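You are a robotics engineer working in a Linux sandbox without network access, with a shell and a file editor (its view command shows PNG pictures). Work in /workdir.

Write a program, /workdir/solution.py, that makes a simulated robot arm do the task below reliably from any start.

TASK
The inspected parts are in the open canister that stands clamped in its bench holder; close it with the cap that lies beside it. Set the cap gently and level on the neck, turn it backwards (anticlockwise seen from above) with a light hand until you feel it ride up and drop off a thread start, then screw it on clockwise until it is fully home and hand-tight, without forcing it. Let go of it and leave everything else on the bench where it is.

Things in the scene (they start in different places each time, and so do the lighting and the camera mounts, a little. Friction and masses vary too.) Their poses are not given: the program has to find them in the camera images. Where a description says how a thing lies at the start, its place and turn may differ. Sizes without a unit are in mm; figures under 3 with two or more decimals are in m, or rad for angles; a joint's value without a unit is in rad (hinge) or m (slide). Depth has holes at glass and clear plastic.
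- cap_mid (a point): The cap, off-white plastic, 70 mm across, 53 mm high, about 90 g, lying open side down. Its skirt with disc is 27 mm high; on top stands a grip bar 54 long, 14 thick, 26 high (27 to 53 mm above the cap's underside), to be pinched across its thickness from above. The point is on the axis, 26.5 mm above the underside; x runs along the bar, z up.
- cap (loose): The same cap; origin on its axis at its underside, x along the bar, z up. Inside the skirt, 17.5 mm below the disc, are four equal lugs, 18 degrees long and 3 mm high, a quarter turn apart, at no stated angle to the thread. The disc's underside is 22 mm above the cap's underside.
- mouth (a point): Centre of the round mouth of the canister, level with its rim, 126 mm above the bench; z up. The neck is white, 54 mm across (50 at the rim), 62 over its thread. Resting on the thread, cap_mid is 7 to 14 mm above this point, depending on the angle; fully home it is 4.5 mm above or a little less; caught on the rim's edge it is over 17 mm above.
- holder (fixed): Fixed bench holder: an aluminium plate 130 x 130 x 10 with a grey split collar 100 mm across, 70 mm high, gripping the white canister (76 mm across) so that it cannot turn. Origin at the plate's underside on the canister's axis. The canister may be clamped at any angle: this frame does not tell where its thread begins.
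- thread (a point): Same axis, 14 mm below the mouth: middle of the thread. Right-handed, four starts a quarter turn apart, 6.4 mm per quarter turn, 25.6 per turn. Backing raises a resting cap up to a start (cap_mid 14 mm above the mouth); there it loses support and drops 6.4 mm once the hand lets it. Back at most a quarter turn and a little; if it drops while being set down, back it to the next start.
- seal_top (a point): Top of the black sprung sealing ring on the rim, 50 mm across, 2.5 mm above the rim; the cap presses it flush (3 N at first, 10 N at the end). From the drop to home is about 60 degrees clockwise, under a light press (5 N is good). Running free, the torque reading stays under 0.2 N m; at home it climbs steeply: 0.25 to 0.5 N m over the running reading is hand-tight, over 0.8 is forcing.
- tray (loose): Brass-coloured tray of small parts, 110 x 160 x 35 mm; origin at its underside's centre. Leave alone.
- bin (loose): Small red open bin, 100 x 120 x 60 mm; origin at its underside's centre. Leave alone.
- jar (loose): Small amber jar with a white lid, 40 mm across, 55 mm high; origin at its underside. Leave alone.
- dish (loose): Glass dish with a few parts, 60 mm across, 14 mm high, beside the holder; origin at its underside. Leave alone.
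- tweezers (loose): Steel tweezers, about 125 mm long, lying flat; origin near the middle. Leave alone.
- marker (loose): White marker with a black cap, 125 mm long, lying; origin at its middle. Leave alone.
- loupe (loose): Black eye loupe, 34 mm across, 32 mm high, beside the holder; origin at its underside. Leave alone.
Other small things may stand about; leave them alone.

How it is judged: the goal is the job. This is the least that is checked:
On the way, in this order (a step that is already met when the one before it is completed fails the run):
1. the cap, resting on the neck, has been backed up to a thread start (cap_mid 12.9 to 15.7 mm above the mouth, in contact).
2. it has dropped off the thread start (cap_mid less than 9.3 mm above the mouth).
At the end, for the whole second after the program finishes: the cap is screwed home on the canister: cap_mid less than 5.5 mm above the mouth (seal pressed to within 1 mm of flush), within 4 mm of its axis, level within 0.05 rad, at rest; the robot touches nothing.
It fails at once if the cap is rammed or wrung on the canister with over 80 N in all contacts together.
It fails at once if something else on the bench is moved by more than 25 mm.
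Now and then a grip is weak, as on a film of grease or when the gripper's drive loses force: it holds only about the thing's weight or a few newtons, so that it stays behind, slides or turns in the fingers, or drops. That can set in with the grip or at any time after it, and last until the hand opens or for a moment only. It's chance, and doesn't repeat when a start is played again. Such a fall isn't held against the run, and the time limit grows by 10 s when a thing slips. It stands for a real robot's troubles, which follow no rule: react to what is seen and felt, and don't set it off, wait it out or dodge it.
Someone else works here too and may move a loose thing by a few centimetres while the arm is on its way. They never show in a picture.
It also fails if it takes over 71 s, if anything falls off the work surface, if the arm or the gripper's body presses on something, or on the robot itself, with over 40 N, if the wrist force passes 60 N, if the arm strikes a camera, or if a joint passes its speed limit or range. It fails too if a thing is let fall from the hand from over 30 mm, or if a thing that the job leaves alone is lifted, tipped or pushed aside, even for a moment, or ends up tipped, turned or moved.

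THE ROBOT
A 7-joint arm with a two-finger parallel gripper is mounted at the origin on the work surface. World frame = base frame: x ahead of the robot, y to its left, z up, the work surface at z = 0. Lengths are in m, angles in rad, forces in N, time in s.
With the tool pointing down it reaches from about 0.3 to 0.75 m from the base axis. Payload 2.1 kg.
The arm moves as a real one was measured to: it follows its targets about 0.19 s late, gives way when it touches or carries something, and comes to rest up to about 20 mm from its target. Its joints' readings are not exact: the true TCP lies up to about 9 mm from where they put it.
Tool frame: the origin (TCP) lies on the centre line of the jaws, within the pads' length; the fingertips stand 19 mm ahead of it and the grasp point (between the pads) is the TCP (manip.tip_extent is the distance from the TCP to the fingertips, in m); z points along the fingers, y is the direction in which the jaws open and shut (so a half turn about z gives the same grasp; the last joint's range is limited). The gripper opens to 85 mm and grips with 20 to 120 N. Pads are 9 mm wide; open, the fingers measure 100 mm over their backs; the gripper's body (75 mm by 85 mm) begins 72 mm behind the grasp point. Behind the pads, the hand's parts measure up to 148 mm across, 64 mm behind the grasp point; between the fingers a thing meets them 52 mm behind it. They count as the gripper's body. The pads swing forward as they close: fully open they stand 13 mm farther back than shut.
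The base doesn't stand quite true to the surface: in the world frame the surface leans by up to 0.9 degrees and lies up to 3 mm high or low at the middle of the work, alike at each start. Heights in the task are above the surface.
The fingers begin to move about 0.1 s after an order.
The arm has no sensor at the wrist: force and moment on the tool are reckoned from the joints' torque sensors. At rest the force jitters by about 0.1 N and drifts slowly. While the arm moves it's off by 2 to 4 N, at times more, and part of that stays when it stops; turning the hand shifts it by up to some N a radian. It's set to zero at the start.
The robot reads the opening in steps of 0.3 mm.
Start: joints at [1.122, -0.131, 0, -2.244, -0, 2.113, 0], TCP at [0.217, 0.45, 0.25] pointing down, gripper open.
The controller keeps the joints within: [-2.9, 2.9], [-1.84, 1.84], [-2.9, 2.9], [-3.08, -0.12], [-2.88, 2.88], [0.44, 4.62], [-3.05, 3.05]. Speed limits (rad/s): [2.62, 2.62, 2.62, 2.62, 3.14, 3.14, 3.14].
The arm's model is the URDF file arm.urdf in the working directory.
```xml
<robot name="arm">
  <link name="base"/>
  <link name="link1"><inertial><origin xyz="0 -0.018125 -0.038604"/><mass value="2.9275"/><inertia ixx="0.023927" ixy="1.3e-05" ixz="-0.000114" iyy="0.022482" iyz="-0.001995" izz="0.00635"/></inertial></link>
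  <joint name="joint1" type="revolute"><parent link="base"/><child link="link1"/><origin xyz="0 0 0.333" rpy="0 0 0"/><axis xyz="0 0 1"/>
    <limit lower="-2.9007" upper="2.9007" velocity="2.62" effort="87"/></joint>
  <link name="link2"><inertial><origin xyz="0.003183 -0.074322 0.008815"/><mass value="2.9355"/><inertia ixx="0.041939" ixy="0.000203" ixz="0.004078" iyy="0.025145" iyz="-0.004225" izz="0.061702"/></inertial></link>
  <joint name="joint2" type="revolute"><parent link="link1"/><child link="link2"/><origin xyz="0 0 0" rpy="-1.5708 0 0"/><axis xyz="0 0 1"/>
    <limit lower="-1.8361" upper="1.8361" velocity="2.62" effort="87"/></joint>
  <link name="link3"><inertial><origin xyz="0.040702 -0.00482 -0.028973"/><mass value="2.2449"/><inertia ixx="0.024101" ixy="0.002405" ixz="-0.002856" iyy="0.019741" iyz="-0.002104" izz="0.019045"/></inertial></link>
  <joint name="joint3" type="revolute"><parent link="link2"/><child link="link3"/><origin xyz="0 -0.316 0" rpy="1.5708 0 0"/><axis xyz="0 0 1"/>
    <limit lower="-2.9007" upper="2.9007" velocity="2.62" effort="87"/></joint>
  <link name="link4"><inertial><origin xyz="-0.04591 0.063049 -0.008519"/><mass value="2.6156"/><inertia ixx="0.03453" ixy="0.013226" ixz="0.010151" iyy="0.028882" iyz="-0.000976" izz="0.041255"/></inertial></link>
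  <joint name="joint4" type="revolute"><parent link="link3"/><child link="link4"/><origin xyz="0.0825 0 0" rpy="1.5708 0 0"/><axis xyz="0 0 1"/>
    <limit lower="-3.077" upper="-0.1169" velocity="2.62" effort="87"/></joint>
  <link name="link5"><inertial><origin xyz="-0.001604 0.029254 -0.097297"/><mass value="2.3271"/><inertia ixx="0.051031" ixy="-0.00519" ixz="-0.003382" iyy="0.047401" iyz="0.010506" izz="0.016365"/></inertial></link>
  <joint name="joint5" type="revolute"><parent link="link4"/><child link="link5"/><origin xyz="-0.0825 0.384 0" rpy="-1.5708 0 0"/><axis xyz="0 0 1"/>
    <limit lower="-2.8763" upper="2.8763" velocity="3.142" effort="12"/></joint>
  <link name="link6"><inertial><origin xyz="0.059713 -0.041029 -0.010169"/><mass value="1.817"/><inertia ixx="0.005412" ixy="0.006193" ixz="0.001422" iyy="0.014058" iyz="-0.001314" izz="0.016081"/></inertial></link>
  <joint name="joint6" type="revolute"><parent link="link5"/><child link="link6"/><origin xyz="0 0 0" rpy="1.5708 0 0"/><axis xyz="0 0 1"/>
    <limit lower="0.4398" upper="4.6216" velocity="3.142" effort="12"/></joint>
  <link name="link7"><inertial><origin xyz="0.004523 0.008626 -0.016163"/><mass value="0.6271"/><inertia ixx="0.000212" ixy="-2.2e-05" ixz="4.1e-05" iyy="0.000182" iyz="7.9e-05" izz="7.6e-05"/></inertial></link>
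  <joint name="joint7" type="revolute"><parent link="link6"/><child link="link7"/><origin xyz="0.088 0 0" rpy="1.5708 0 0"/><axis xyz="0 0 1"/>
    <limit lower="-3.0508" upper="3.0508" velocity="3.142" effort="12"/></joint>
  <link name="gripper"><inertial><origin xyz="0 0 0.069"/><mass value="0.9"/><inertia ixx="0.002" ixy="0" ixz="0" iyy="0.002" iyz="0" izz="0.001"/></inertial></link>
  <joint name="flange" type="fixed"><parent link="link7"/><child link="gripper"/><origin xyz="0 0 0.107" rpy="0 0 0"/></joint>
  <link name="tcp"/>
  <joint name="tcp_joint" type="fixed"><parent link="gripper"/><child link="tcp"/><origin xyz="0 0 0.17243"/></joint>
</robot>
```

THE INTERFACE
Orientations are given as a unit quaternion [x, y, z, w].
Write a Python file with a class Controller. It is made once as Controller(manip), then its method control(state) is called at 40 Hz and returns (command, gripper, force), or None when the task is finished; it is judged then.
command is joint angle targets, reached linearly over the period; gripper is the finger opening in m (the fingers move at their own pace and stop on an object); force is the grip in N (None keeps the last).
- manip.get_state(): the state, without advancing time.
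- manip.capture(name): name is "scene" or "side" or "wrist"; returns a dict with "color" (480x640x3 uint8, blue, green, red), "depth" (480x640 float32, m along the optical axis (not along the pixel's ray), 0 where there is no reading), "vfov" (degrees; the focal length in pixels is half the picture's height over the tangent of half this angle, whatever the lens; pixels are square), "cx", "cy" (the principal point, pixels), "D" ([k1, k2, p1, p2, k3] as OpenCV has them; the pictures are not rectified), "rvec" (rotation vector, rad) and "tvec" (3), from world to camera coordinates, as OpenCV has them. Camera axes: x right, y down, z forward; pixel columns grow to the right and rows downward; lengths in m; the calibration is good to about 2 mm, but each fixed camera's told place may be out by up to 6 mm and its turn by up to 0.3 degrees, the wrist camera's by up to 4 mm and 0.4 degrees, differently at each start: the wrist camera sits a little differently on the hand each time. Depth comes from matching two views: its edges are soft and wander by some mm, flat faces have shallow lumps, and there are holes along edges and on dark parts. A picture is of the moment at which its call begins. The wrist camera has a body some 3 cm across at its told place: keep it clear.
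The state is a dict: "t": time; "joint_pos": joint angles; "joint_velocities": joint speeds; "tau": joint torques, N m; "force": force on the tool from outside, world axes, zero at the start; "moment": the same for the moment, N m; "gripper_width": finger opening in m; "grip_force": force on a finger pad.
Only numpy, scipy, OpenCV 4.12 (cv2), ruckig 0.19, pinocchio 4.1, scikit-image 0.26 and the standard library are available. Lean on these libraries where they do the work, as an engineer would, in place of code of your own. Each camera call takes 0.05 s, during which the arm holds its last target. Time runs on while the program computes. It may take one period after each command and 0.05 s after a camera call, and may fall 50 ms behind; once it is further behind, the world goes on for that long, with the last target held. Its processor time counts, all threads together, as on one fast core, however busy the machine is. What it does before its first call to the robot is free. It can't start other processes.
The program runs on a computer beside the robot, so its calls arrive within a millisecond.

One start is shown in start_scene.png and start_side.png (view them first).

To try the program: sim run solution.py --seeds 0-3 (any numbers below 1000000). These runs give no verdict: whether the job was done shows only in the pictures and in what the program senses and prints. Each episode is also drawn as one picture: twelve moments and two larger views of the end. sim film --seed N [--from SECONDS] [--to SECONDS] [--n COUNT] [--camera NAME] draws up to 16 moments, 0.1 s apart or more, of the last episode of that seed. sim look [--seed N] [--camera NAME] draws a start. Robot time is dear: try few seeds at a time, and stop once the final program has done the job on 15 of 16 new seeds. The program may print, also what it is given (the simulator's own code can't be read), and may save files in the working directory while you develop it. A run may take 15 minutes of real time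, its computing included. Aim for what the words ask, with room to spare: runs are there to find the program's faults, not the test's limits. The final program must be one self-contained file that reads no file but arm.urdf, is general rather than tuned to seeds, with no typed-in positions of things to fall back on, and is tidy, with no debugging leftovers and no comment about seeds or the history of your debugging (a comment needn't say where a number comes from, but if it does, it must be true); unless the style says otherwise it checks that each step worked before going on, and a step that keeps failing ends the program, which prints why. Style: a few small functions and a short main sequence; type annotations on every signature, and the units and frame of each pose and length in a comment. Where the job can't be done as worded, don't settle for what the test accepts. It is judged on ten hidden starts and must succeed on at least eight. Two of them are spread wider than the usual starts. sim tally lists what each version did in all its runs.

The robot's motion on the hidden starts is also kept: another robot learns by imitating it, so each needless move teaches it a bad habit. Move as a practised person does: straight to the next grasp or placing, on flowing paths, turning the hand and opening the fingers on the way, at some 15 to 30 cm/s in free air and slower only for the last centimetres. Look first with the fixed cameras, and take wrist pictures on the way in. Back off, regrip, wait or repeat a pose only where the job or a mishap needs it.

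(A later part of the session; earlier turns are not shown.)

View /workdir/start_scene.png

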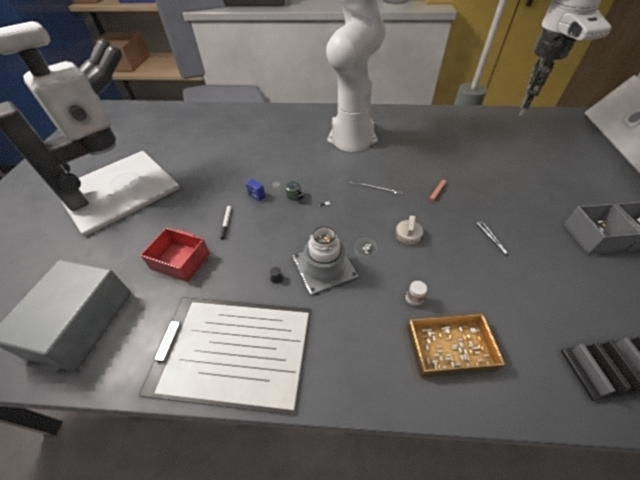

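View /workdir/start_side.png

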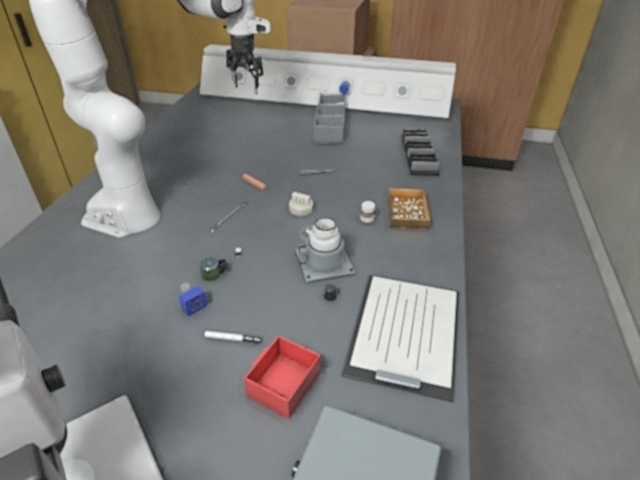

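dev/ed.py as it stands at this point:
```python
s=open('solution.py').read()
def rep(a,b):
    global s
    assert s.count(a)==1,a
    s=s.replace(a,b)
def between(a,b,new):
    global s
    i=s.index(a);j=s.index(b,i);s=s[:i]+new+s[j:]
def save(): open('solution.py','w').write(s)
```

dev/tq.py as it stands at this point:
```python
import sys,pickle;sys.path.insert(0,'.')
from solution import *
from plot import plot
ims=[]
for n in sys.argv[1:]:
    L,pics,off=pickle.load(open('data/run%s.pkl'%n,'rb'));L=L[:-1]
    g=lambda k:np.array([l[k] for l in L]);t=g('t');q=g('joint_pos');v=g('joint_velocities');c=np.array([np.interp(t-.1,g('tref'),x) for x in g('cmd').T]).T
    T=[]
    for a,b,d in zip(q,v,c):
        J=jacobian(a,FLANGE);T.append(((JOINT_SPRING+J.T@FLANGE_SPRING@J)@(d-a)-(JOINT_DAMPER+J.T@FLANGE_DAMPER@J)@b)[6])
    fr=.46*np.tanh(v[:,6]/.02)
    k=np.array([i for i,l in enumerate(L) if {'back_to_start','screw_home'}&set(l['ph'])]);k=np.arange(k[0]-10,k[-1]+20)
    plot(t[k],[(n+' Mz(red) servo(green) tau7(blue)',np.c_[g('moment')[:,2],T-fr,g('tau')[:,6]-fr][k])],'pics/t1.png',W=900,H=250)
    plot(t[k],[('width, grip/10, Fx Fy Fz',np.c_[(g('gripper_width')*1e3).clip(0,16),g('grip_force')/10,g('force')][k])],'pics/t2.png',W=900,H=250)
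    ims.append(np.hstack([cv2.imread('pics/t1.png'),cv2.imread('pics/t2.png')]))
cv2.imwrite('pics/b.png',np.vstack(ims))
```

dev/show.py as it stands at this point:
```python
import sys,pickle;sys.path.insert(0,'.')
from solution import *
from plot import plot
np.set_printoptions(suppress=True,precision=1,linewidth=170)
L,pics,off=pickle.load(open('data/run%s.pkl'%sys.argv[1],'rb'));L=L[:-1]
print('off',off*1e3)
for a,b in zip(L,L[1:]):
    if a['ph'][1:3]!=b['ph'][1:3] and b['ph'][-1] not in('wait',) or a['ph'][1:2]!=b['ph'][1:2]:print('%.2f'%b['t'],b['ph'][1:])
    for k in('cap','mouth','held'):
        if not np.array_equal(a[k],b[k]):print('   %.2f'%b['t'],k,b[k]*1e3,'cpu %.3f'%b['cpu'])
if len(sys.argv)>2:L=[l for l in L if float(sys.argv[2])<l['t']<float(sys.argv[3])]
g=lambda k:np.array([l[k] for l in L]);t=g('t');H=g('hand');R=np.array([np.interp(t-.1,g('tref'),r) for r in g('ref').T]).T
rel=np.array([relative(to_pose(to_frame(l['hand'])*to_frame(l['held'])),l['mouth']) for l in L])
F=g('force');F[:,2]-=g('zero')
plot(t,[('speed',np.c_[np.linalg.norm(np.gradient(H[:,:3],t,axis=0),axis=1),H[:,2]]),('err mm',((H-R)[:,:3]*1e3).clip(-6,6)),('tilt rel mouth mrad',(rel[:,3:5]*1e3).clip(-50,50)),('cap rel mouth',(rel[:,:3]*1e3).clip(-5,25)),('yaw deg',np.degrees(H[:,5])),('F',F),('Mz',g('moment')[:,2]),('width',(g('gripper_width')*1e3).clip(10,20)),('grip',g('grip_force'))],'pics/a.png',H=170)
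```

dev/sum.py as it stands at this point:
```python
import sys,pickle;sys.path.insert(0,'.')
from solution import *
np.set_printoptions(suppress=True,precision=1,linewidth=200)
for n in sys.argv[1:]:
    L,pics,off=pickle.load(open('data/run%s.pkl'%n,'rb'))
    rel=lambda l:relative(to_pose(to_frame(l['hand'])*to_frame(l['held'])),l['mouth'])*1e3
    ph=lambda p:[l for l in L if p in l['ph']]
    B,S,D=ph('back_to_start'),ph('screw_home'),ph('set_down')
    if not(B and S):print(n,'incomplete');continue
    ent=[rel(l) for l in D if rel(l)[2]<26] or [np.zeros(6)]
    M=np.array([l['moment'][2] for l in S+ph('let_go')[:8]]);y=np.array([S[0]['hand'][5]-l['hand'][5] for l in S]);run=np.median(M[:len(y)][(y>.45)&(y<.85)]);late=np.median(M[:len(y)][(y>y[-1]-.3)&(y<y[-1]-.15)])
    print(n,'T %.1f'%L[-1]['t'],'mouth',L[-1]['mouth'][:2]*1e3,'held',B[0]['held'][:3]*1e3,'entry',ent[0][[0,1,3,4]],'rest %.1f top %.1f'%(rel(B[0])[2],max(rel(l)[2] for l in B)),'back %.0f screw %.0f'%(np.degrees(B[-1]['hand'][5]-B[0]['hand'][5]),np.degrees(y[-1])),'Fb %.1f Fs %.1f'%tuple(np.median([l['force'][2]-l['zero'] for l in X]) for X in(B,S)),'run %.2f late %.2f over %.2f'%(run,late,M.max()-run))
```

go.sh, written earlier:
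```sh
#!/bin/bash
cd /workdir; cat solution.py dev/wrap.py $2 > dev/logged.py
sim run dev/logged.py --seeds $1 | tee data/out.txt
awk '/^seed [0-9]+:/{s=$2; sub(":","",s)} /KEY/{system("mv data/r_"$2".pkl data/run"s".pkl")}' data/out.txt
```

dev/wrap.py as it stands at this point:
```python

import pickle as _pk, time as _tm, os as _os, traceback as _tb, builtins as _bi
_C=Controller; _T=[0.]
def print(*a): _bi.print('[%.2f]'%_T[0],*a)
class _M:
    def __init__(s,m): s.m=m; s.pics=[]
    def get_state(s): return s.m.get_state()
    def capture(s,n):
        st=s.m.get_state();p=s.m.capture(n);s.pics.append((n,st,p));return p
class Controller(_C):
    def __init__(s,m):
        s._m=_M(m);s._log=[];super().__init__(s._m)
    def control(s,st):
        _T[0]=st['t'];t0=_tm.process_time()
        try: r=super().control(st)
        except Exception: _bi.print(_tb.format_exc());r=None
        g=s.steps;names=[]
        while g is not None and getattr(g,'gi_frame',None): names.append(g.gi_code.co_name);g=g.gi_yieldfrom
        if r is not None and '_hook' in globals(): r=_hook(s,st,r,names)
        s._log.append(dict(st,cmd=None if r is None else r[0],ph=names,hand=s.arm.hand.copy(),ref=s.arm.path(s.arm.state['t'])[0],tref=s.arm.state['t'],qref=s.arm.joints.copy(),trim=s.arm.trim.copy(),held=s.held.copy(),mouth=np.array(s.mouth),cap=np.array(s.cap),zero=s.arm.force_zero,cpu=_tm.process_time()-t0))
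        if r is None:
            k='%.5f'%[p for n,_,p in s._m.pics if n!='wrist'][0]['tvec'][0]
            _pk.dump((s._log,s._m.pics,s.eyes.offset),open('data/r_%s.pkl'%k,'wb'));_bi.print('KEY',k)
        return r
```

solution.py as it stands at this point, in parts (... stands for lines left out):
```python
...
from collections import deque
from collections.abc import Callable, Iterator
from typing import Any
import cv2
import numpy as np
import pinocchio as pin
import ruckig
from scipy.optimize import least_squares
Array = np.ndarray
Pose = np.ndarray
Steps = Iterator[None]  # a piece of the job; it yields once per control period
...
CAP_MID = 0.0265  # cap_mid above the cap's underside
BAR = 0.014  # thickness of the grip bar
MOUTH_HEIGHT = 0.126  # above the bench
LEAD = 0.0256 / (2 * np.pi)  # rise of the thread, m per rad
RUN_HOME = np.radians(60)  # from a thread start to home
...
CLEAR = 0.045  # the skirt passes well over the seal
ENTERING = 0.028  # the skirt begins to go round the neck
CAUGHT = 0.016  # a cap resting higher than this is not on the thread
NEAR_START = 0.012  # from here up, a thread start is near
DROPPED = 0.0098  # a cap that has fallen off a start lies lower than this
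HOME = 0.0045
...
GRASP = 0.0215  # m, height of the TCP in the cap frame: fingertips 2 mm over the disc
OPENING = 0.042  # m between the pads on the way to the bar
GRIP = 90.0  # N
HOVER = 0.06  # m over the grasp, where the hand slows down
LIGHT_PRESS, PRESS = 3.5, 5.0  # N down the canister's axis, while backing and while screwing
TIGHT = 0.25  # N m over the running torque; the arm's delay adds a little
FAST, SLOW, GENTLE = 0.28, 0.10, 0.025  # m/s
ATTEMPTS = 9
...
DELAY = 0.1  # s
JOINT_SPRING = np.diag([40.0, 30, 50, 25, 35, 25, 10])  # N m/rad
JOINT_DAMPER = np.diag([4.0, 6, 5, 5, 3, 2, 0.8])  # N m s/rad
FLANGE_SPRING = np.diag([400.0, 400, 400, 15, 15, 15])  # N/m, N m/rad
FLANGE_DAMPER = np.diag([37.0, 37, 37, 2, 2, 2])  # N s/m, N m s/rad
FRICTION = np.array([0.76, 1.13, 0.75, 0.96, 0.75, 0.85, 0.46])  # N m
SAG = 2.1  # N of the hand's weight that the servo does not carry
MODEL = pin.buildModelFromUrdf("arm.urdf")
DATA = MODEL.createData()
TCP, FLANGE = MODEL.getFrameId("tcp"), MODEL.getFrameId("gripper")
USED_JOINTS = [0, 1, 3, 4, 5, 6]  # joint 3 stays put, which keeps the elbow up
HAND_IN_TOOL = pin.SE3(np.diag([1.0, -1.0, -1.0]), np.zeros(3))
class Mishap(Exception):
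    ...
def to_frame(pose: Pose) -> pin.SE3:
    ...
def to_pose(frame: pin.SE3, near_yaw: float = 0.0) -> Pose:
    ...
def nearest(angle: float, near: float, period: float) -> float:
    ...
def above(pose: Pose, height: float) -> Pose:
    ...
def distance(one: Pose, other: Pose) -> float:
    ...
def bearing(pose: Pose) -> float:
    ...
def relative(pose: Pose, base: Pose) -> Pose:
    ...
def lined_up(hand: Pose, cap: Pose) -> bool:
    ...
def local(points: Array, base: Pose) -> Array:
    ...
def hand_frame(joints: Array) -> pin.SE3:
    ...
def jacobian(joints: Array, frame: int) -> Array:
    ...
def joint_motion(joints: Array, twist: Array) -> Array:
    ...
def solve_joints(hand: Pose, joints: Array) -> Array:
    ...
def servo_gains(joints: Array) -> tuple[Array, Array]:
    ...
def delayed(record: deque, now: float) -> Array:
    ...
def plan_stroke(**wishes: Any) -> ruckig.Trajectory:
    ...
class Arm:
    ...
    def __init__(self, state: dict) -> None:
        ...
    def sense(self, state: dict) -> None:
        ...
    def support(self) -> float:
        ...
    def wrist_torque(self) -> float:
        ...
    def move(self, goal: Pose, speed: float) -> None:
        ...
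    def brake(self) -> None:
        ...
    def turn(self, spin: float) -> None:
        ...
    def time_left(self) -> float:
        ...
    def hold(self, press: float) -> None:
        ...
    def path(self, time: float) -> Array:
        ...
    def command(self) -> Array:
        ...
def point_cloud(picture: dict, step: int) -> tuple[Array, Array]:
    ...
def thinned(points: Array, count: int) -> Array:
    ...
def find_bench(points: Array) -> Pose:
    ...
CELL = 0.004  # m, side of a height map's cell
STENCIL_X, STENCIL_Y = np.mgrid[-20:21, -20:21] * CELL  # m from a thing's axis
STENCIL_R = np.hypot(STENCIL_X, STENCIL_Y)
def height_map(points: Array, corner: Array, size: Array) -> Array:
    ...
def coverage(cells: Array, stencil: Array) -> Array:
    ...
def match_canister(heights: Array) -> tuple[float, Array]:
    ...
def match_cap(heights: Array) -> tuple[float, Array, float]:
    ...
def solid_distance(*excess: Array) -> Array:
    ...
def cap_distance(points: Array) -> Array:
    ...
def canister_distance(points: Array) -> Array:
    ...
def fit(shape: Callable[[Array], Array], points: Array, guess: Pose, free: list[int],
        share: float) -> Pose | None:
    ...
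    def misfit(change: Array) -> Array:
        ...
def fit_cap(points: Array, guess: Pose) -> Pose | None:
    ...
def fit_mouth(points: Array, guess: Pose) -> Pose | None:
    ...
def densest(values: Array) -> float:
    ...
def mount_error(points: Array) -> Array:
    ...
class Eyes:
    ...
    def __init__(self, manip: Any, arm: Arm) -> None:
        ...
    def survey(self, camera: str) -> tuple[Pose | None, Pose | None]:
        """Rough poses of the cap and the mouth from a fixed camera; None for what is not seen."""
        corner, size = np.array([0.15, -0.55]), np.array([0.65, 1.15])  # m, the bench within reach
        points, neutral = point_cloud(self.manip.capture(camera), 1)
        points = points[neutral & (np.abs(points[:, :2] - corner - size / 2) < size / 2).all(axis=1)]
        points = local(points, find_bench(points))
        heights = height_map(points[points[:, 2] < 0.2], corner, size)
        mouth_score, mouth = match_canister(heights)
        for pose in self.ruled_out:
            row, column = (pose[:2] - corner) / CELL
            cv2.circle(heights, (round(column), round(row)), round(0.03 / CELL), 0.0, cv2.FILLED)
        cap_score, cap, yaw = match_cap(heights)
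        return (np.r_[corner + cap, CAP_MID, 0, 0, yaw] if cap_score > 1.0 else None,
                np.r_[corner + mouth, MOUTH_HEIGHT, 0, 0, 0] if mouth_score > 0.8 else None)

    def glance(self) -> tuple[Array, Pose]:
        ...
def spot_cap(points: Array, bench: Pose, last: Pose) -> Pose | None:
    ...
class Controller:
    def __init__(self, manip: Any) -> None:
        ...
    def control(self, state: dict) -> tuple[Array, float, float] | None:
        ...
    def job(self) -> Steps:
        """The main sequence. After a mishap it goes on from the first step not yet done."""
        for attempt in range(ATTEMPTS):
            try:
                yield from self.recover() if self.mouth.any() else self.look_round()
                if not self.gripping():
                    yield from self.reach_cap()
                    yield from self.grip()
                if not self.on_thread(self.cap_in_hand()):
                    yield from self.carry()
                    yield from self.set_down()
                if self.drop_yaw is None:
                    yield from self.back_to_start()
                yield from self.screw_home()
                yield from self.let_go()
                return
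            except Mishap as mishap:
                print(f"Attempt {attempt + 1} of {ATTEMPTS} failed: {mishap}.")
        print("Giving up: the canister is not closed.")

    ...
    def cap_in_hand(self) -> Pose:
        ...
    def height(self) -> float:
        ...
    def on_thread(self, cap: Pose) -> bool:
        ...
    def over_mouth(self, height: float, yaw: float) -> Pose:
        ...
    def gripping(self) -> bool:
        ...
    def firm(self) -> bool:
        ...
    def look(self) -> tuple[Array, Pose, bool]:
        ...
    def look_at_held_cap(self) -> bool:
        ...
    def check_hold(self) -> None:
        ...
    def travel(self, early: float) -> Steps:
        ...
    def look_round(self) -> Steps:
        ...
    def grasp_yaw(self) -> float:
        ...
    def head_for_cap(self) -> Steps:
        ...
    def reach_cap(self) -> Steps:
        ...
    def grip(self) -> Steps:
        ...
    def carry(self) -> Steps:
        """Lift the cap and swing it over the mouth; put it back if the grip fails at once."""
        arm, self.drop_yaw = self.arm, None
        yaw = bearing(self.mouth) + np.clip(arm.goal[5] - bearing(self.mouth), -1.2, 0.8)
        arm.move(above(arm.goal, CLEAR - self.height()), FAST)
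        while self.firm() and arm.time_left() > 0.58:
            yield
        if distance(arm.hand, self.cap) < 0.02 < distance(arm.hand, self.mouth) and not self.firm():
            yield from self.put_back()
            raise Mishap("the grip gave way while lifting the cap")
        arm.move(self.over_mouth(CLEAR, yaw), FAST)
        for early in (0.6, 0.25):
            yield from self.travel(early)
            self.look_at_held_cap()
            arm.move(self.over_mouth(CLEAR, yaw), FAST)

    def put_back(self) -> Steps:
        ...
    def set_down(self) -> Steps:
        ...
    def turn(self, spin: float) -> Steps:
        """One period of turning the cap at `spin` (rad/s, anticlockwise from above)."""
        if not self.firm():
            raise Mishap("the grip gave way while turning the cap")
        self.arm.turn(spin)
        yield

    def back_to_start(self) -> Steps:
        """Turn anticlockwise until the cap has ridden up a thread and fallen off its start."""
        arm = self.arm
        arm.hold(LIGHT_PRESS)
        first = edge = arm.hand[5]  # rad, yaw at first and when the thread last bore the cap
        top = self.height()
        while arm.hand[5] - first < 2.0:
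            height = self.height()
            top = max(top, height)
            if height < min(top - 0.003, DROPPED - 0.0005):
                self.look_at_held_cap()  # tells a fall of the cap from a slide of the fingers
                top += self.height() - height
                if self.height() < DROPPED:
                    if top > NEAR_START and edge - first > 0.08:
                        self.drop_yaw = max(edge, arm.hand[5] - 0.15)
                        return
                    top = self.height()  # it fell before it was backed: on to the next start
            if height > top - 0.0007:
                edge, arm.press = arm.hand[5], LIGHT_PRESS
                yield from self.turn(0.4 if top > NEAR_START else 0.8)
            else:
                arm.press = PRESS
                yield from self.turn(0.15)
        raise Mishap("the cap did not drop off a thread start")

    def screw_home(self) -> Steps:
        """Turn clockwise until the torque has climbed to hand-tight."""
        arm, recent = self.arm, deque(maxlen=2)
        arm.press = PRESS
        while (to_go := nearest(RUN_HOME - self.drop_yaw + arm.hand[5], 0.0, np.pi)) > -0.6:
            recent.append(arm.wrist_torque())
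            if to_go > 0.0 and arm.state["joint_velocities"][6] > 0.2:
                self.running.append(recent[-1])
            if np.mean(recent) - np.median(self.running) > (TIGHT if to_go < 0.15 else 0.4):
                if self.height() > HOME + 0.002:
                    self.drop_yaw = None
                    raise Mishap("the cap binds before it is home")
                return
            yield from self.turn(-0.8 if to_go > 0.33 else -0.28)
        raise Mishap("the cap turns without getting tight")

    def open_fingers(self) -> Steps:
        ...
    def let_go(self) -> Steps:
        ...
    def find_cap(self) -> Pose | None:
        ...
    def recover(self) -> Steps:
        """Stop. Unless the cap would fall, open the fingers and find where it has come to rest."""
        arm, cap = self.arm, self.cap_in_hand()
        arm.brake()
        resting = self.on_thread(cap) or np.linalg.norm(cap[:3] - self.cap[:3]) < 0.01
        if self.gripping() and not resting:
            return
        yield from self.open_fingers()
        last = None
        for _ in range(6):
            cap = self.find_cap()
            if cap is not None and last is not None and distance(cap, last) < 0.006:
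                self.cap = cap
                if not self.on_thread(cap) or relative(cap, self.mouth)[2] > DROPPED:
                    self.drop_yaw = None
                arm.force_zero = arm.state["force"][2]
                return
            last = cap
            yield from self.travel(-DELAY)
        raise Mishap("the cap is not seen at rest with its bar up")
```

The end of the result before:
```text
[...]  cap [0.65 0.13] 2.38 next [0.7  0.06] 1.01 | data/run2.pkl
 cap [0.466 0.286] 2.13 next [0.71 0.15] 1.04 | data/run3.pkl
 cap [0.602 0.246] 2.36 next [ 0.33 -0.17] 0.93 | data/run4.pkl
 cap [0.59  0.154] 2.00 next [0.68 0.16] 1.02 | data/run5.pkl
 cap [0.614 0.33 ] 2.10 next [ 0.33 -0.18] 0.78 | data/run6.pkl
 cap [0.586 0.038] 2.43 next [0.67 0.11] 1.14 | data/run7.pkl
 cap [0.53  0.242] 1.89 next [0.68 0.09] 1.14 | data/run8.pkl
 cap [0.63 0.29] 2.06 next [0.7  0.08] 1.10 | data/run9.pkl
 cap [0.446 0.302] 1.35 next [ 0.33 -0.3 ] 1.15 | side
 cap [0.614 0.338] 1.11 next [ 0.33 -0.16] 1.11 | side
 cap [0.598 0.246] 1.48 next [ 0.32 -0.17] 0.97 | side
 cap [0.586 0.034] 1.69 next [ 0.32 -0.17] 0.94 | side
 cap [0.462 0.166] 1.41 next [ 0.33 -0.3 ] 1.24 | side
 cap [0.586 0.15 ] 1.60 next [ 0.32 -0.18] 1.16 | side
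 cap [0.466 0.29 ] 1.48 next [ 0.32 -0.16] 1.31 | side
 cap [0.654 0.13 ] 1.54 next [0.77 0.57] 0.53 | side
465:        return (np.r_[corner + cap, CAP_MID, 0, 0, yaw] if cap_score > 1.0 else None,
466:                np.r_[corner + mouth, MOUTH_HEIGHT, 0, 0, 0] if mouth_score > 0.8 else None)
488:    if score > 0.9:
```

```bash
cd /workdir; cat > dev/edit6.py <<'E'
from ed import *
rep("cap_score > 1.0","cap_score > 1.3")
rep('''        raise Mishap("the cap is not seen at rest''','''        arm.move(above(arm.goal, 0.28 - arm.goal[2]), FAST)  # up, for a wider view
        yield from self.travel(0.0)
        raise Mishap("the cap is not seen at rest''')
save()
E
python3 dev/edit6.py
cat > dev/h_base.py <<'E'
_f={}
def _hook(s,st,r,names):
    t=st['t'];d=distance(s.arm.hand,s.mouth)
    cond={'mid':'carry' in names and s.arm.hand[2]>.17 and distance(s.arm.hand,s.cap)>.06,
          'near':'carry' in names and d<.17 and s.arm.hand[2]>.17,
          'over':'set_down' in names and s.height()<.038,
          'plateau':'back_to_start' in names and s.height()>.0128,
          'screw':'screw_home' in names and s.height()<.0052}
    for k in FAULTS:
        if cond.get(k) and k not in _f:_f[k]=t;print('INJECT',k)
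        if k in _f and t<_f[k]+.2:return r[0],.018,r[2]
    return r
if 'rim' in FAULTS:
    _om=_C.over_mouth
    def _bad(s,h,y):
        p=_om(s,h,y)
        if not any('recover' in l['ph'] for l in s._log) and not _f.get('pressed'):p[1]+=.006
        return p
    _C.over_mouth=_bad;_hold=Arm.hold
    def _h(a,p):_f['pressed']=1;_hold(a,p)
    Arm.hold=_h
E
f(){ (echo "FAULTS=$2"; cat dev/h_base.py) > dev/h.py; bash dev/go.sh $1 dev/h.py | grep -v -E "KEY|printed|drawn|run$"; }
f 10-11 "['mid','screw']"; f 12 "['over','plateau']"; f 13 "['rim']"; f 14 "['near']"
```

```text
seed 10: stopped at 18.67 s: the program stopped with an error, or used up its computing time (18.67 s, 2.74 s of it while the program computed)
  peaks (forces smoothed over 0.04 s; joint_speed as a share of its limit): {'wrist_N': 4.2, 'joint_speed': 0.32}
    Traceback (most recent call last):
      File "/workdir/dev/logged.py", line 851, in control
    OSError: [Errno 27] File too large
    [3.58] INJECT mid
    [3.98] Attempt 1 of 9 failed: the cap slipped out of the fingers.
    [7.55] Attempt 2 of 9 failed: the wrist camera does not show the cap.
    [10.07] Attempt 3 of 9 failed: the cap is not seen at rest with its bar up.
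    [11.50] Attempt 4 of 9 failed: the cap is not seen at rest with its bar up.
    [12.96] Attempt 5 of 9 failed: the cap is not seen at rest with its bar up.
    [14.39] Attempt 6 of 9 failed: the cap is not seen at rest with its bar up.
    [15.80] Attempt 7 of 9 failed: the cap is not seen at rest with its bar up.
    [17.23] Attempt 8 of 9 failed: the cap is not seen at rest with its bar up.
    [18.67] Attempt 9 of 9 failed: the cap is not seen at rest with its bar up.
    [18.67] Giving up: the canister is not closed.
seed 11: ran (16.2 s, 0.15 s of it while the program computed)
  peaks (forces smoothed over 0.04 s; joint_speed as a share of its limit): {'wrist_N': 6.18, 'joint_speed': 0.37}
    [4.09] INJECT mid
    [4.52] Attempt 1 of 9 failed: the cap slipped out of the fingers.
    [12.52] INJECT screw
    [12.64] Attempt 2 of 9 failed: the grip gave way while turning the cap.
    [14.77] Closed: cap_mid is 4.9 mm above the mouth.
seed 12: ran (14.03 s, 0.06 s of it while the program computed)
  peaks (forces smoothed over 0.04 s; joint_speed as a share of its limit): {'wrist_N': 6.89, 'joint_speed': 0.27}
    [4.71] INJECT over
    [5.21] Attempt 1 of 9 failed: the cap has slipped askew or low in the fingers.
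    [6.46] INJECT plateau
    [6.58] Attempt 2 of 9 failed: the grip gave way while turning the cap.
    [12.68] Closed: cap_mid is 4.4 mm above the mouth.
seed 13: ran (14.11 s, 0.06 s of it while the program computed)
  peaks (forces smoothed over 0.04 s; joint_speed as a share of its limit): {'wrist_N': 6.35, 'joint_speed': 0.38}; upsets: ['cap was moved 32 mm at 1.3 s']
    [6.06] Attempt 1 of 9 failed: the cap caught on the rim.
    [12.76] Closed: cap_mid is 4.1 mm above the mouth.
seed 14: ran (16.22 s, 0.27 s of it while the program computed)
  peaks (forces smoothed over 0.04 s; joint_speed as a share of its limit): {'wrist_N': 4.94, 'joint_speed': 0.36}
    [4.40] INJECT near
    [4.83] Attempt 1 of 9 failed: the cap slipped out of the fingers.
    [14.79] Closed: cap_mid is 4.0 mm above the mouth.
mv: cannot stat 'data/r_.pkl': No such file or directory
```

```bash
cd /workdir; sim film --seed 10 --from 3.6 --to 10 --n 12 --camera wrist; ls -t pics | head -3; cp pics/$(ls -t pics | head -1) pics/c.png; cp $(ls -t pics/film_*_10.png | head -1) pics/d.png; python3 dev/tq.py 11 12; python3 dev/show.py 11 | tail -22; python3 dev/sum.py 11 12 13 14
```

View /workdir/pics/d.png

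View /workdir/pics/b.png

```text
picture: /workdir/pics/part_0_10.png
part_0_10.png
film_27_14.png
film_26_13.png
9.99 ['set_down', 'travel']
10.09 ['back_to_start', 'turn']
   10.09 mouth [ 452.  -177.7  132.6  -21.1  -18.8    0. ] cpu 0.038
   10.09 held [ -0.4   0.7 -20.7  -0.   -0.   43.6] cpu 0.038
10.74 ['screw_home', 'turn']
   10.74 mouth [ 451.5 -177.7  132.4  -19.8  -17.7    0. ] cpu 0.038
   10.74 held [ -0.2   0.6 -20.7  -0.   -0.   -3.2] cpu 0.038
12.64 ['recover', 'open_fingers']
12.87 ['recover', 'travel']
   12.87 mouth [ 451.5 -178.2  132.7  -27.9  -18.3    0. ] cpu 0.046
12.97 ['reach_cap', 'travel']
   12.97 cap [  450.7  -177.7   137.6   -27.    -18.2 -1768.4] cpu 0.046
   12.97 mouth [ 451.5 -178.2  132.6  -27.   -18.2    0. ] cpu 0.046
   13.04 cap [  450.7  -177.8   137.5   -27.3   -18.3 -1775.7] cpu 0.048
   13.04 mouth [ 451.3 -178.1  132.5  -27.3  -18.3    0. ] cpu 0.048
13.32 ['grip']
   13.32 held [  0.    0.  -21.5   0.    0.    0. ] cpu 0.000
13.64 ['screw_home', 'turn']
   13.64 mouth [ 451.6 -178.1  132.5  -26.9  -18.4    0. ] cpu 0.039
   13.64 held [ -1.6   0.2 -22.2  -0.    0.    5.2] cpu 0.039
13.77 ['let_go', 'open_fingers']
13.97 ['let_go', 'travel']
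11 T 14.8 mouth [ 452.7 -179.9] held [ -0.4   0.7 -20.7] entry [-1.  -0.5  0.5  1. ] rest 13.2 top 13.2 back 10 screw 57 Fb 2.0 Fs 2.6 run 0.17 late 0.23 over 0.16
12 T 12.7 mouth [506.2   1.6] held [  0.3   0.6 -20.7] entry [0. 0. 0. 0.] rest 12.6 top 13.6 back 27 screw 72 Fb 3.3 Fs 1.9 run 0.46 late 0.52 over 0.51
13 T 12.8 mouth [ 609.  -166.7] held [  1.2   0.5 -20.6] entry [-1.   4.7  0.4  2.3] rest 12.6 top 13.2 back 22 screw 72 Fb 5.0 Fs 3.3 run -0.06 late -0.26 over 0.32
14 T 14.8 mouth [494.1 -56.7] held [ -0.1   0.  -21.4] entry [-0.2 -0.7 -1.2  3.5] rest 13.2 top 13.2 back 9 screw 74 Fb 2.1 Fs 2.6 run 0.11 late 0.31 over 0.65
```

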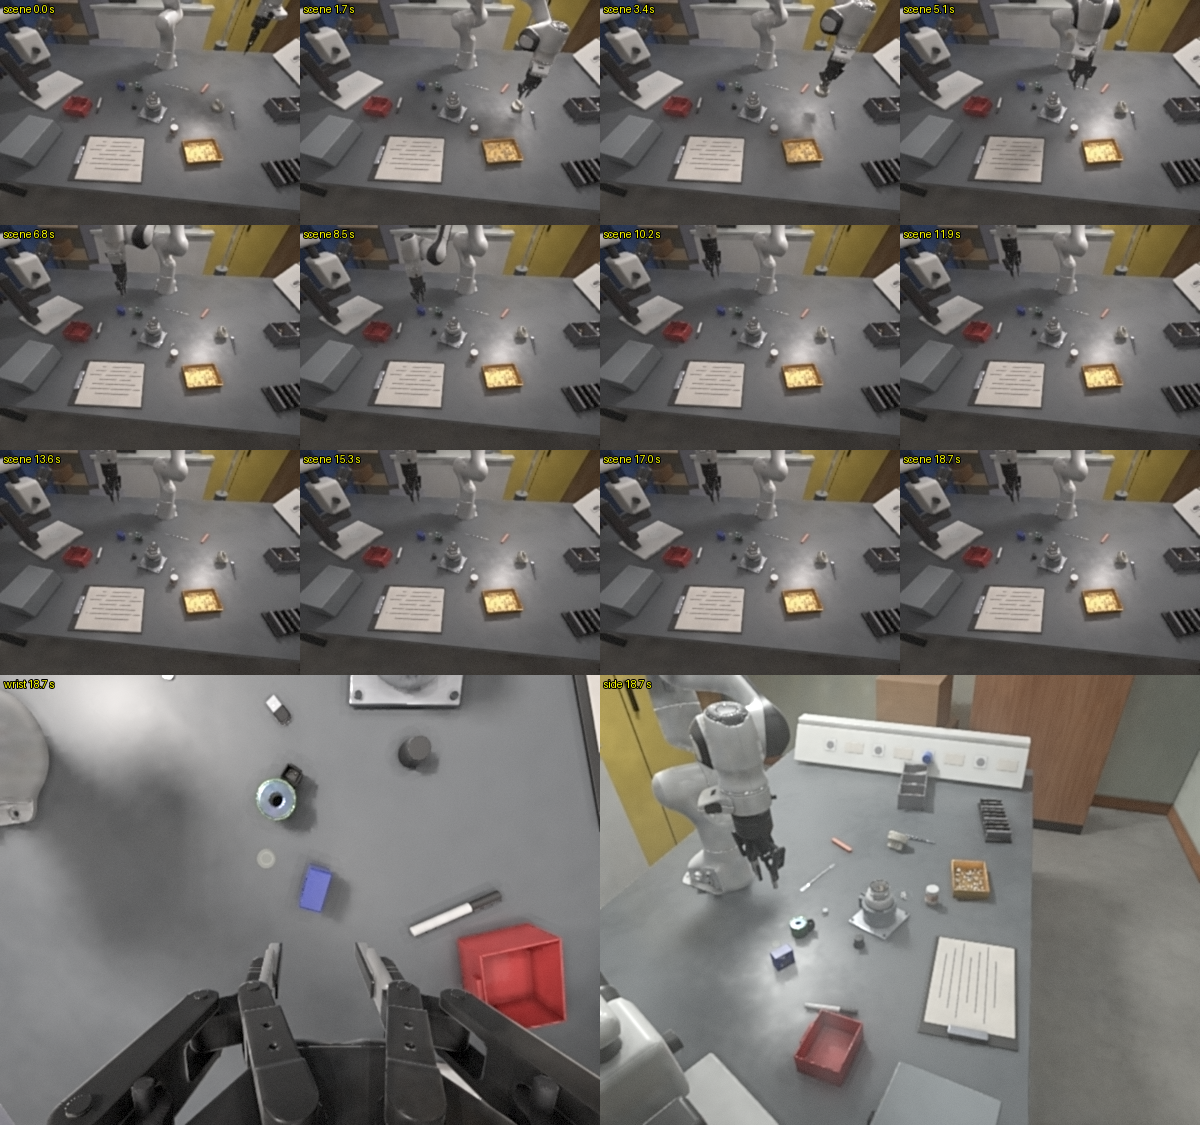

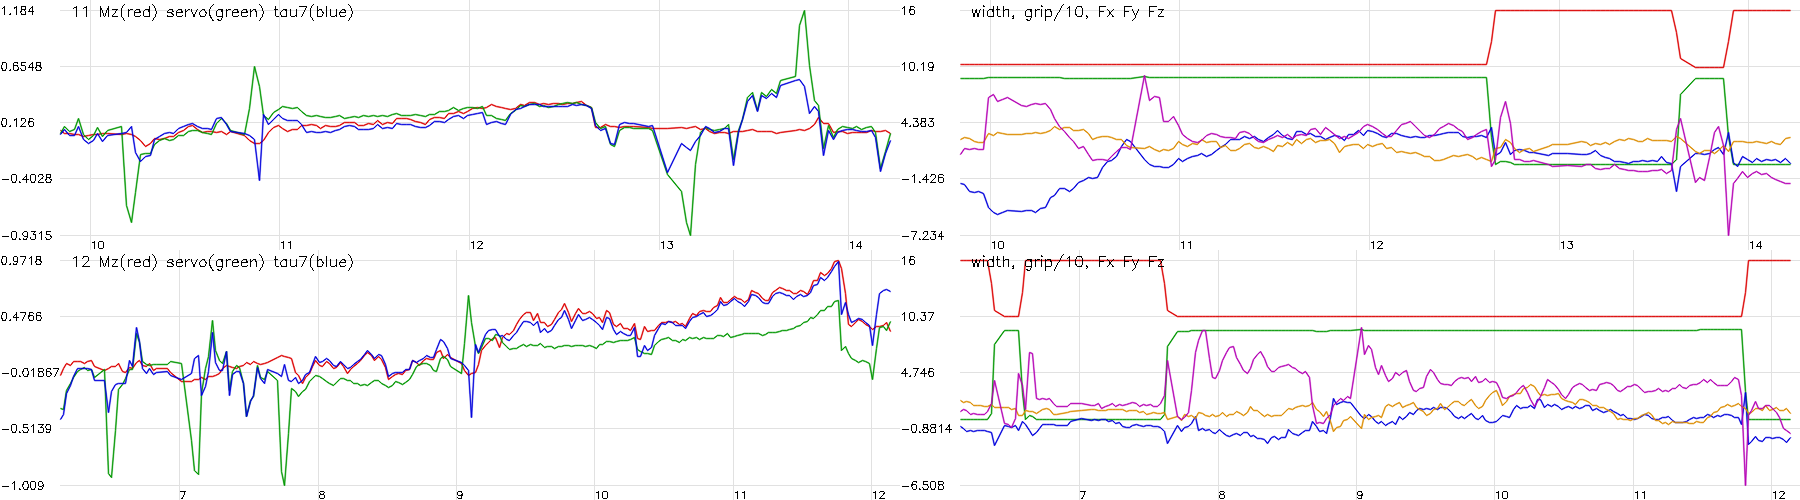

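```bash
cd /workdir; cat > dev/edit7.py <<'E'
from ed import *
rep("cap_score > 1.3","cap_score > 1.45")
rep("edge - first > 0.08","edge - first > 0.15")
rep("- first < 2.0:","- first < 2.05:")
rep("-1.2, 0.8)","-1.2, 0.7)")
rep("it fell before it was backed: on to the next start","it fell before it had ridden: on to the next start")
rep('''        arm.press = PRESS
        while (to_go''','''        arm.press = PRESS
        steady = arm.state["t"] + 0.3  # s; until then the torque is that of getting under way
        while (to_go''')
rep("recent.append(arm.wrist_torque())",'recent.append(arm.wrist_torque() if arm.state["t"] > steady else self.running[-1])')
save()
E
python3 dev/edit7.py; sed -i 's/s._m.pics,s.eyes/s._m.pics[:24],s.eyes/' dev/wrap.py
f(){ (echo "FAULTS=$2"; cat dev/h_base.py) > dev/h.py; bash dev/go.sh $1 dev/h.py | grep -v -E "KEY|printed|drawn|run$"; }
f 11 "['screw']"; awk 'length>100{print FILENAME": "FNR": "length}' solution.py; sed -n '/^# -* the job/,$p' solution.py
```

```text
seed 11: ran (17.52 s, 0.15 s of it while the program computed)
  peaks (forces smoothed over 0.04 s; joint_speed as a share of its limit): {'wrist_N': 7.05, 'joint_speed': 0.56}
    [9.32] INJECT screw
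    [9.44] Attempt 1 of 9 failed: the grip gave way while turning the cap.
    [16.09] Closed: cap_mid is 4.0 mm above the mouth.
solution.py: 259: 101
solution.py: 269: 101
solution.py: 381: 101
solution.py: 457: 101
solution.py: 550: 101
solution.py: 626: 101
# ---------------------------------------------------------------- the job

class Controller:
    def __init__(self, manip: Any) -> None:
        self.arm = Arm(manip.get_state())
        self.eyes = Eyes(manip, self.arm)
        self.cap = np.zeros(6)  # pose of the cap where it last lay
        self.mouth = np.zeros(6)  # pose of the mouth
        self.held = np.array([0, 0, -GRASP, 0, 0, 0])  # pose of the gripped cap, hand frame
        self.drop_yaw: float | None = None  # rad, the hand's yaw when the cap fell off a start
        self.running = deque([FRICTION[6] + 0.2] * 20, maxlen=20)  # N m, torques while running free
        self.steps = self.job()

    def control(self, state: dict) -> tuple[Array, float, float] | None:
        self.arm.sense(state)
        try:
            next(self.steps)
        except StopIteration:
            return None
        return self.arm.command(), self.arm.opening, GRIP

    def job(self) -> Steps:
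        """The main sequence. After a mishap it goes on from the first step not yet done."""
        for attempt in range(ATTEMPTS):
            try:
                yield from self.recover() if self.mouth.any() else self.look_round()
                if not self.gripping():
                    yield from self.reach_cap()
                    yield from self.grip()
                if not self.on_thread(self.cap_in_hand()):
                    yield from self.carry()
                    yield from self.set_down()
                if self.drop_yaw is None:
                    yield from self.back_to_start()
                yield from self.screw_home()
                yield from self.let_go()
                return
            except Mishap as mishap:
                print(f"Attempt {attempt + 1} of {ATTEMPTS} failed: {mishap}.")
        print("Giving up: the canister is not closed.")

    # What is known.

    def cap_in_hand(self) -> Pose:
        return to_pose(to_frame(self.arm.hand) * to_frame(self.held), self.arm.hand[5])

    def height(self) -> float:
        """Height (m) of the gripped cap in the mouth frame."""
        return relative(self.cap_in_hand(), self.mouth)[2]

    def on_thread(self, cap: Pose) -> bool:
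        x, y, z, *lean, _ = relative(cap, self.mouth)
        return np.hypot(x, y) < 0.006 and z < CAUGHT and np.hypot(*lean) < 0.07

    def over_mouth(self, height: float, yaw: float) -> Pose:
        """Hand pose that holds the cap level on the canister's axis, `height` (m) over the mouth."""
        cap = above(np.r_[self.mouth[:5], yaw + self.held[5]], height)
        return to_pose(to_frame(cap) * to_frame(self.held).inverse(), yaw)

    def gripping(self) -> bool:
        """Whether the fingers are shut on something."""
        return self.arm.opening == 0.0 and self.arm.state["gripper_width"] > BAR / 2

    def firm(self) -> bool:
        """Whether the fingers squeeze the bar squarely and with their full force."""
        state = self.arm.state
        return self.gripping() and state["gripper_width"] < BAR and state["grip_force"] > GRIP / 2

    def look(self) -> tuple[Array, Pose, bool]:
        """Update the mouth from a wrist picture; gives its points, the bench and if it was seen."""
        points, bench = self.eyes.glance()
        place = np.r_[relative(self.mouth, bench)[:2], MOUTH_HEIGHT]
        guess = np.r_[to_frame(bench).act(place), bench[3:]]
        mouth = fit_mouth(points, guess) if distance(guess, self.arm.hand) < 0.16 else None
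        self.mouth = guess if mouth is None else mouth
        return points, bench, mouth is not None

    def look_at_held_cap(self) -> bool:
        """Update the mouth and the cap's seat in the hand; gives whether the mouth was seen."""
        points, _, mouth_seen = self.look()
        for slide in (0.0, 0.014):  # m down between the fingers
            if (cap := fit_cap(points, above(self.cap_in_hand(), -slide))) is not None:
                self.held = relative(cap, self.arm.hand)
                return mouth_seen
        raise Mishap("the cap is not where the fingers held it")

    def check_hold(self) -> None:
        """See that the cap sits deep, central and square enough in the hand to be turned."""
        self.look_at_held_cap()
        x, y, z, *lean, _ = self.held
        if np.hypot(x, y) > 0.004 or z < -GRASP - 0.008 or np.hypot(*lean) > 0.04:
            raise Mishap("the cap has slipped askew or low in the fingers")

    # The steps.

    def travel(self, early: float) -> Steps:
        """Go on until `early` seconds before the strokes end, minding the cap and collisions."""
        arm = self.arm
        end, force = arm.state["t"] + arm.time_left() - early, arm.state["force"]
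        while True:
            yield
            if arm.opening == 0.0 and not self.gripping():
                raise Mishap("the cap slipped out of the fingers")
            if np.linalg.norm(arm.state["force"]) > np.linalg.norm(force) + 15.0:
                arm.hold(0.0)
                raise Mishap("the hand ran into something")
            if arm.state["t"] >= end:
                return

    def look_round(self) -> Steps:
        cap = mouth = None
        for camera in ("scene", "side"):
            found = self.eyes.survey(camera)
            cap, mouth = (new if old is None else old for old, new in zip((cap, mouth), found))
            yield
            if cap is not None and mouth is not None:
                self.cap, self.mouth = cap, mouth
                return
        raise Mishap("the fixed cameras do not show both the cap and the canister")

    def grasp_yaw(self) -> float:
        """Of the two ways to pinch the bar, the nearer that leaves the wrist room to turn."""
        low, high = -2.0, 2.0  # rad, the hand's yaw from the arm's bearing
        if self.drop_yaw is not None:
            low, high = -1.4, 2.8
        elif self.on_thread(self.cap):
            low, high = -2.8, 2.8 - (CAUGHT - relative(self.cap, self.mouth)[2]) / LEAD
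        now = np.clip(-self.arm.state["joint_pos"][6], low + np.pi / 2, high - np.pi / 2)
        return nearest(self.cap[5], bearing(self.cap) + now, np.pi)

    def head_for_cap(self) -> Steps:
        """Make for a place over the cap, clear of the canister, following the cap if it is moved."""
        arm, safe = self.arm, self.mouth[2] + 0.05  # m, height of a TCP that clears everything
        hover = above(self.cap, GRASP + HOVER)
        line = np.linspace(arm.goal, hover, 20)
        blocked = any(distance(pose, self.mouth) < 0.1 and pose[2] < safe for pose in line)
        level = max(hover[2], safe if blocked else 0.0)
        if arm.goal[2] < level - 0.02:
            arm.move(above(arm.goal, level - arm.goal[2]), FAST)
            yield from self.travel(0.25)
        if level > hover[2]:
            arm.move(above(hover, level - hover[2]), FAST)
            yield from self.travel(0.3)
        arm.move(hover, FAST)
        for early in (0.75, 0.35, 0.15, 0.0):
            yield from self.travel(early)
            cap = spot_cap(*self.look()[:2], self.cap)
            if cap is not None:
                self.cap = cap
                arm.move(above(cap, GRASP + HOVER), FAST)
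                if early < 0.5:
                    yield from self.travel(0.3)
                    return
        self.eyes.ruled_out.append(self.cap)
        raise Mishap("the wrist camera does not show the cap")

    def reach_cap(self) -> Steps:
        arm = self.arm
        arm.opening = OPENING
        self.cap[5] = self.grasp_yaw()
        if not lined_up(arm.goal, self.cap):
            yield from self.head_for_cap()
        arm.move(above(self.cap, GRASP), SLOW)
        yield from self.travel(0.6)
        cap = spot_cap(*self.look()[:2], self.cap)
        if cap is None or not lined_up(arm.goal, cap):
            raise Mishap("the cap is not under the hand")
        self.cap = cap
        arm.move(above(cap, GRASP), SLOW)
        yield from self.travel(0.0)

    def grip(self) -> Steps:
        arm = self.arm
        arm.opening, end = 0.0, arm.state["t"] + 0.8
        self.held = np.array([0, 0, -GRASP, 0, 0, 0])
        while not self.firm():
            if arm.state["t"] > end:
                raise Mishap("the fingers did not close firmly on the bar")
            yield
        self.check_hold()

    def carry(self) -> Steps:
        """Lift the cap and swing it over the mouth; put it back if the grip fails at once."""
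        arm, self.drop_yaw = self.arm, None
        yaw = bearing(self.mouth) + np.clip(arm.goal[5] - bearing(self.mouth), -1.2, 0.7)
        arm.move(above(arm.goal, CLEAR - self.height()), FAST)
        while self.firm() and arm.time_left() > 0.58:
            yield
        if distance(arm.hand, self.cap) < 0.02 < distance(arm.hand, self.mouth) and not self.firm():
            yield from self.put_back()
            raise Mishap("the grip gave way while lifting the cap")
        arm.move(self.over_mouth(CLEAR, yaw), FAST)
        for early in (0.6, 0.25):
            yield from self.travel(early)
            self.look_at_held_cap()
            arm.move(self.over_mouth(CLEAR, yaw), FAST)

    def put_back(self) -> Steps:
        arm = self.arm
        arm.brake()
        yield from self.travel(0.1)
        self.look_at_held_cap()
        down = to_pose(to_frame(self.cap) * to_frame(self.held).inverse(), arm.goal[5])
        if arm.goal[2] > down[2] + 0.012:
            arm.move(above(down, 0.012), FAST)
            yield from self.travel(0.1)
        arm.move(down, GENTLE)
        yield from self.travel(-DELAY)

    def set_down(self) -> Steps:
        arm = self.arm
        arm.move(self.over_mouth(HOME, arm.goal[5]), GENTLE)
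        yield from self.travel(arm.time_left() - 0.45)
        if not self.look_at_held_cap():
            raise Mishap("the canister is not under the cap")
        arm.move(self.over_mouth(HOME, arm.goal[5]), SLOW)
        free = deque([arm.state["force"][2]], maxlen=10)  # N, readings before any contact
        arm.force_zero = free[0]
        while arm.time_left() > 0 and self.gripping():
            if arm.support() > (3.0 if self.height() < CAUGHT else 5.0):
                break
            if self.height() > ENTERING:
                free.append(arm.state["force"][2])
                arm.force_zero = np.median(free)
            yield
        arm.hold(LIGHT_PRESS)
        yield from self.travel(-DELAY)
        self.check_hold()
        if not self.on_thread(self.cap_in_hand()):
            raise Mishap("the cap caught on the rim")

    def turn(self, spin: float) -> Steps:
        """One period of turning the cap at `spin` (rad/s, anticlockwise from above)."""
        if not self.firm():
            raise Mishap("the grip gave way while turning the cap")
        self.arm.turn(spin)
        yield

    def back_to_start(self) -> Steps:
        """Turn anticlockwise until the cap has ridden up a thread and fallen off its start."""
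        arm = self.arm
        arm.hold(LIGHT_PRESS)
        first = edge = arm.hand[5]  # rad, yaw at first and when the thread last bore the cap
        top = self.height()
        while arm.hand[5] - first < 2.05:
            height = self.height()
            top = max(top, height)
            if height < min(top - 0.003, DROPPED - 0.0005):
                self.look_at_held_cap()  # tells a fall of the cap from a slide of the fingers
                top += self.height() - height
                if self.height() < DROPPED:
                    if top > NEAR_START and edge - first > 0.15:
                        self.drop_yaw = max(edge, arm.hand[5] - 0.15)
                        return
                    top = self.height()  # it fell before it had ridden: on to the next start
            if height > top - 0.0007:
                edge, arm.press = arm.hand[5], LIGHT_PRESS
                yield from self.turn(0.4 if top > NEAR_START else 0.8)
            else:
                arm.press = PRESS
                yield from self.turn(0.15)
        raise Mishap("the cap did not drop off a thread start")

    def screw_home(self) -> Steps:
        """Turn clockwise until the torque has climbed to hand-tight."""
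        arm, recent = self.arm, deque(maxlen=2)
        arm.press = PRESS
        steady = arm.state["t"] + 0.3  # s; until then the torque is that of getting under way
        while (to_go := nearest(RUN_HOME - self.drop_yaw + arm.hand[5], 0.0, np.pi)) > -0.6:
            recent.append(arm.wrist_torque() if arm.state["t"] > steady else self.running[-1])
            if to_go > 0.0 and arm.state["joint_velocities"][6] > 0.2:
                self.running.append(recent[-1])
            if np.mean(recent) - np.median(self.running) > (TIGHT if to_go < 0.15 else 0.4):
                if self.height() > HOME + 0.002:
                    self.drop_yaw = None
                    raise Mishap("the cap binds before it is home")
                return
            yield from self.turn(-0.8 if to_go > 0.33 else -0.28)
        raise Mishap("the cap turns without getting tight")

    def open_fingers(self) -> Steps:
        arm = self.arm
        arm.opening, end = OPENING, arm.state["t"] + 1.0
        while arm.state["gripper_width"] < BAR + 0.008:
            if arm.state["t"] > end:
                raise Mishap("the fingers do not open")
            yield

    def let_go(self) -> Steps:
        """Open, draw the hand up and see that the cap is home."""
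        arm, cap = self.arm, self.cap_in_hand()
        arm.hold(0.0)
        yield from self.open_fingers()
        arm.move(above(arm.goal, HOVER), FAST)
        yield from self.travel(-DELAY)
        cap = spot_cap(*self.look()[:2], cap)
        if cap is None or not self.on_thread(cap) or relative(cap, self.mouth)[2] > HOME + 0.0009:
            raise Mishap("the cap is not seen to be home")
        print(f"Closed: cap_mid is {1000 * relative(cap, self.mouth)[2]:.1f} mm above the mouth.")

    def find_cap(self) -> Pose | None:
        """Look for the cap under the hand, on the neck, and then all over the bench."""
        points, bench, _ = self.look()
        held = self.cap_in_hand()
        below = above(np.r_[held[:3], bench[3:5], held[5]], CAP_MID - relative(held, bench)[2])
        for guess in (held, above(self.mouth, NEAR_START), below):
            if (cap := spot_cap(points, bench, guess)) is not None:
                return cap
        for camera in ("scene", "side"):
            if (cap := self.eyes.survey(camera)[0]) is not None:
                return cap
        return None

    def recover(self) -> Steps:
        """Stop. Unless the cap would fall, open the fingers and find where it has come to rest."""
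        arm, cap = self.arm, self.cap_in_hand()
        arm.brake()
        resting = self.on_thread(cap) or np.linalg.norm(cap[:3] - self.cap[:3]) < 0.01
        if self.gripping() and not resting:
            return
        yield from self.open_fingers()
        last = None
        for _ in range(6):
            cap = self.find_cap()
            if cap is not None and last is not None and distance(cap, last) < 0.006:
                self.cap = cap
                if not self.on_thread(cap) or relative(cap, self.mouth)[2] > DROPPED:
                    self.drop_yaw = None
                arm.force_zero = arm.state["force"][2]
                return
            last = cap
            yield from self.travel(-DELAY)
        arm.move(above(arm.goal, 0.28 - arm.goal[2]), FAST)  # up, for a wider view
        yield from self.travel(0.0)
        raise Mishap("the cap is not seen at rest with its bar up")
```

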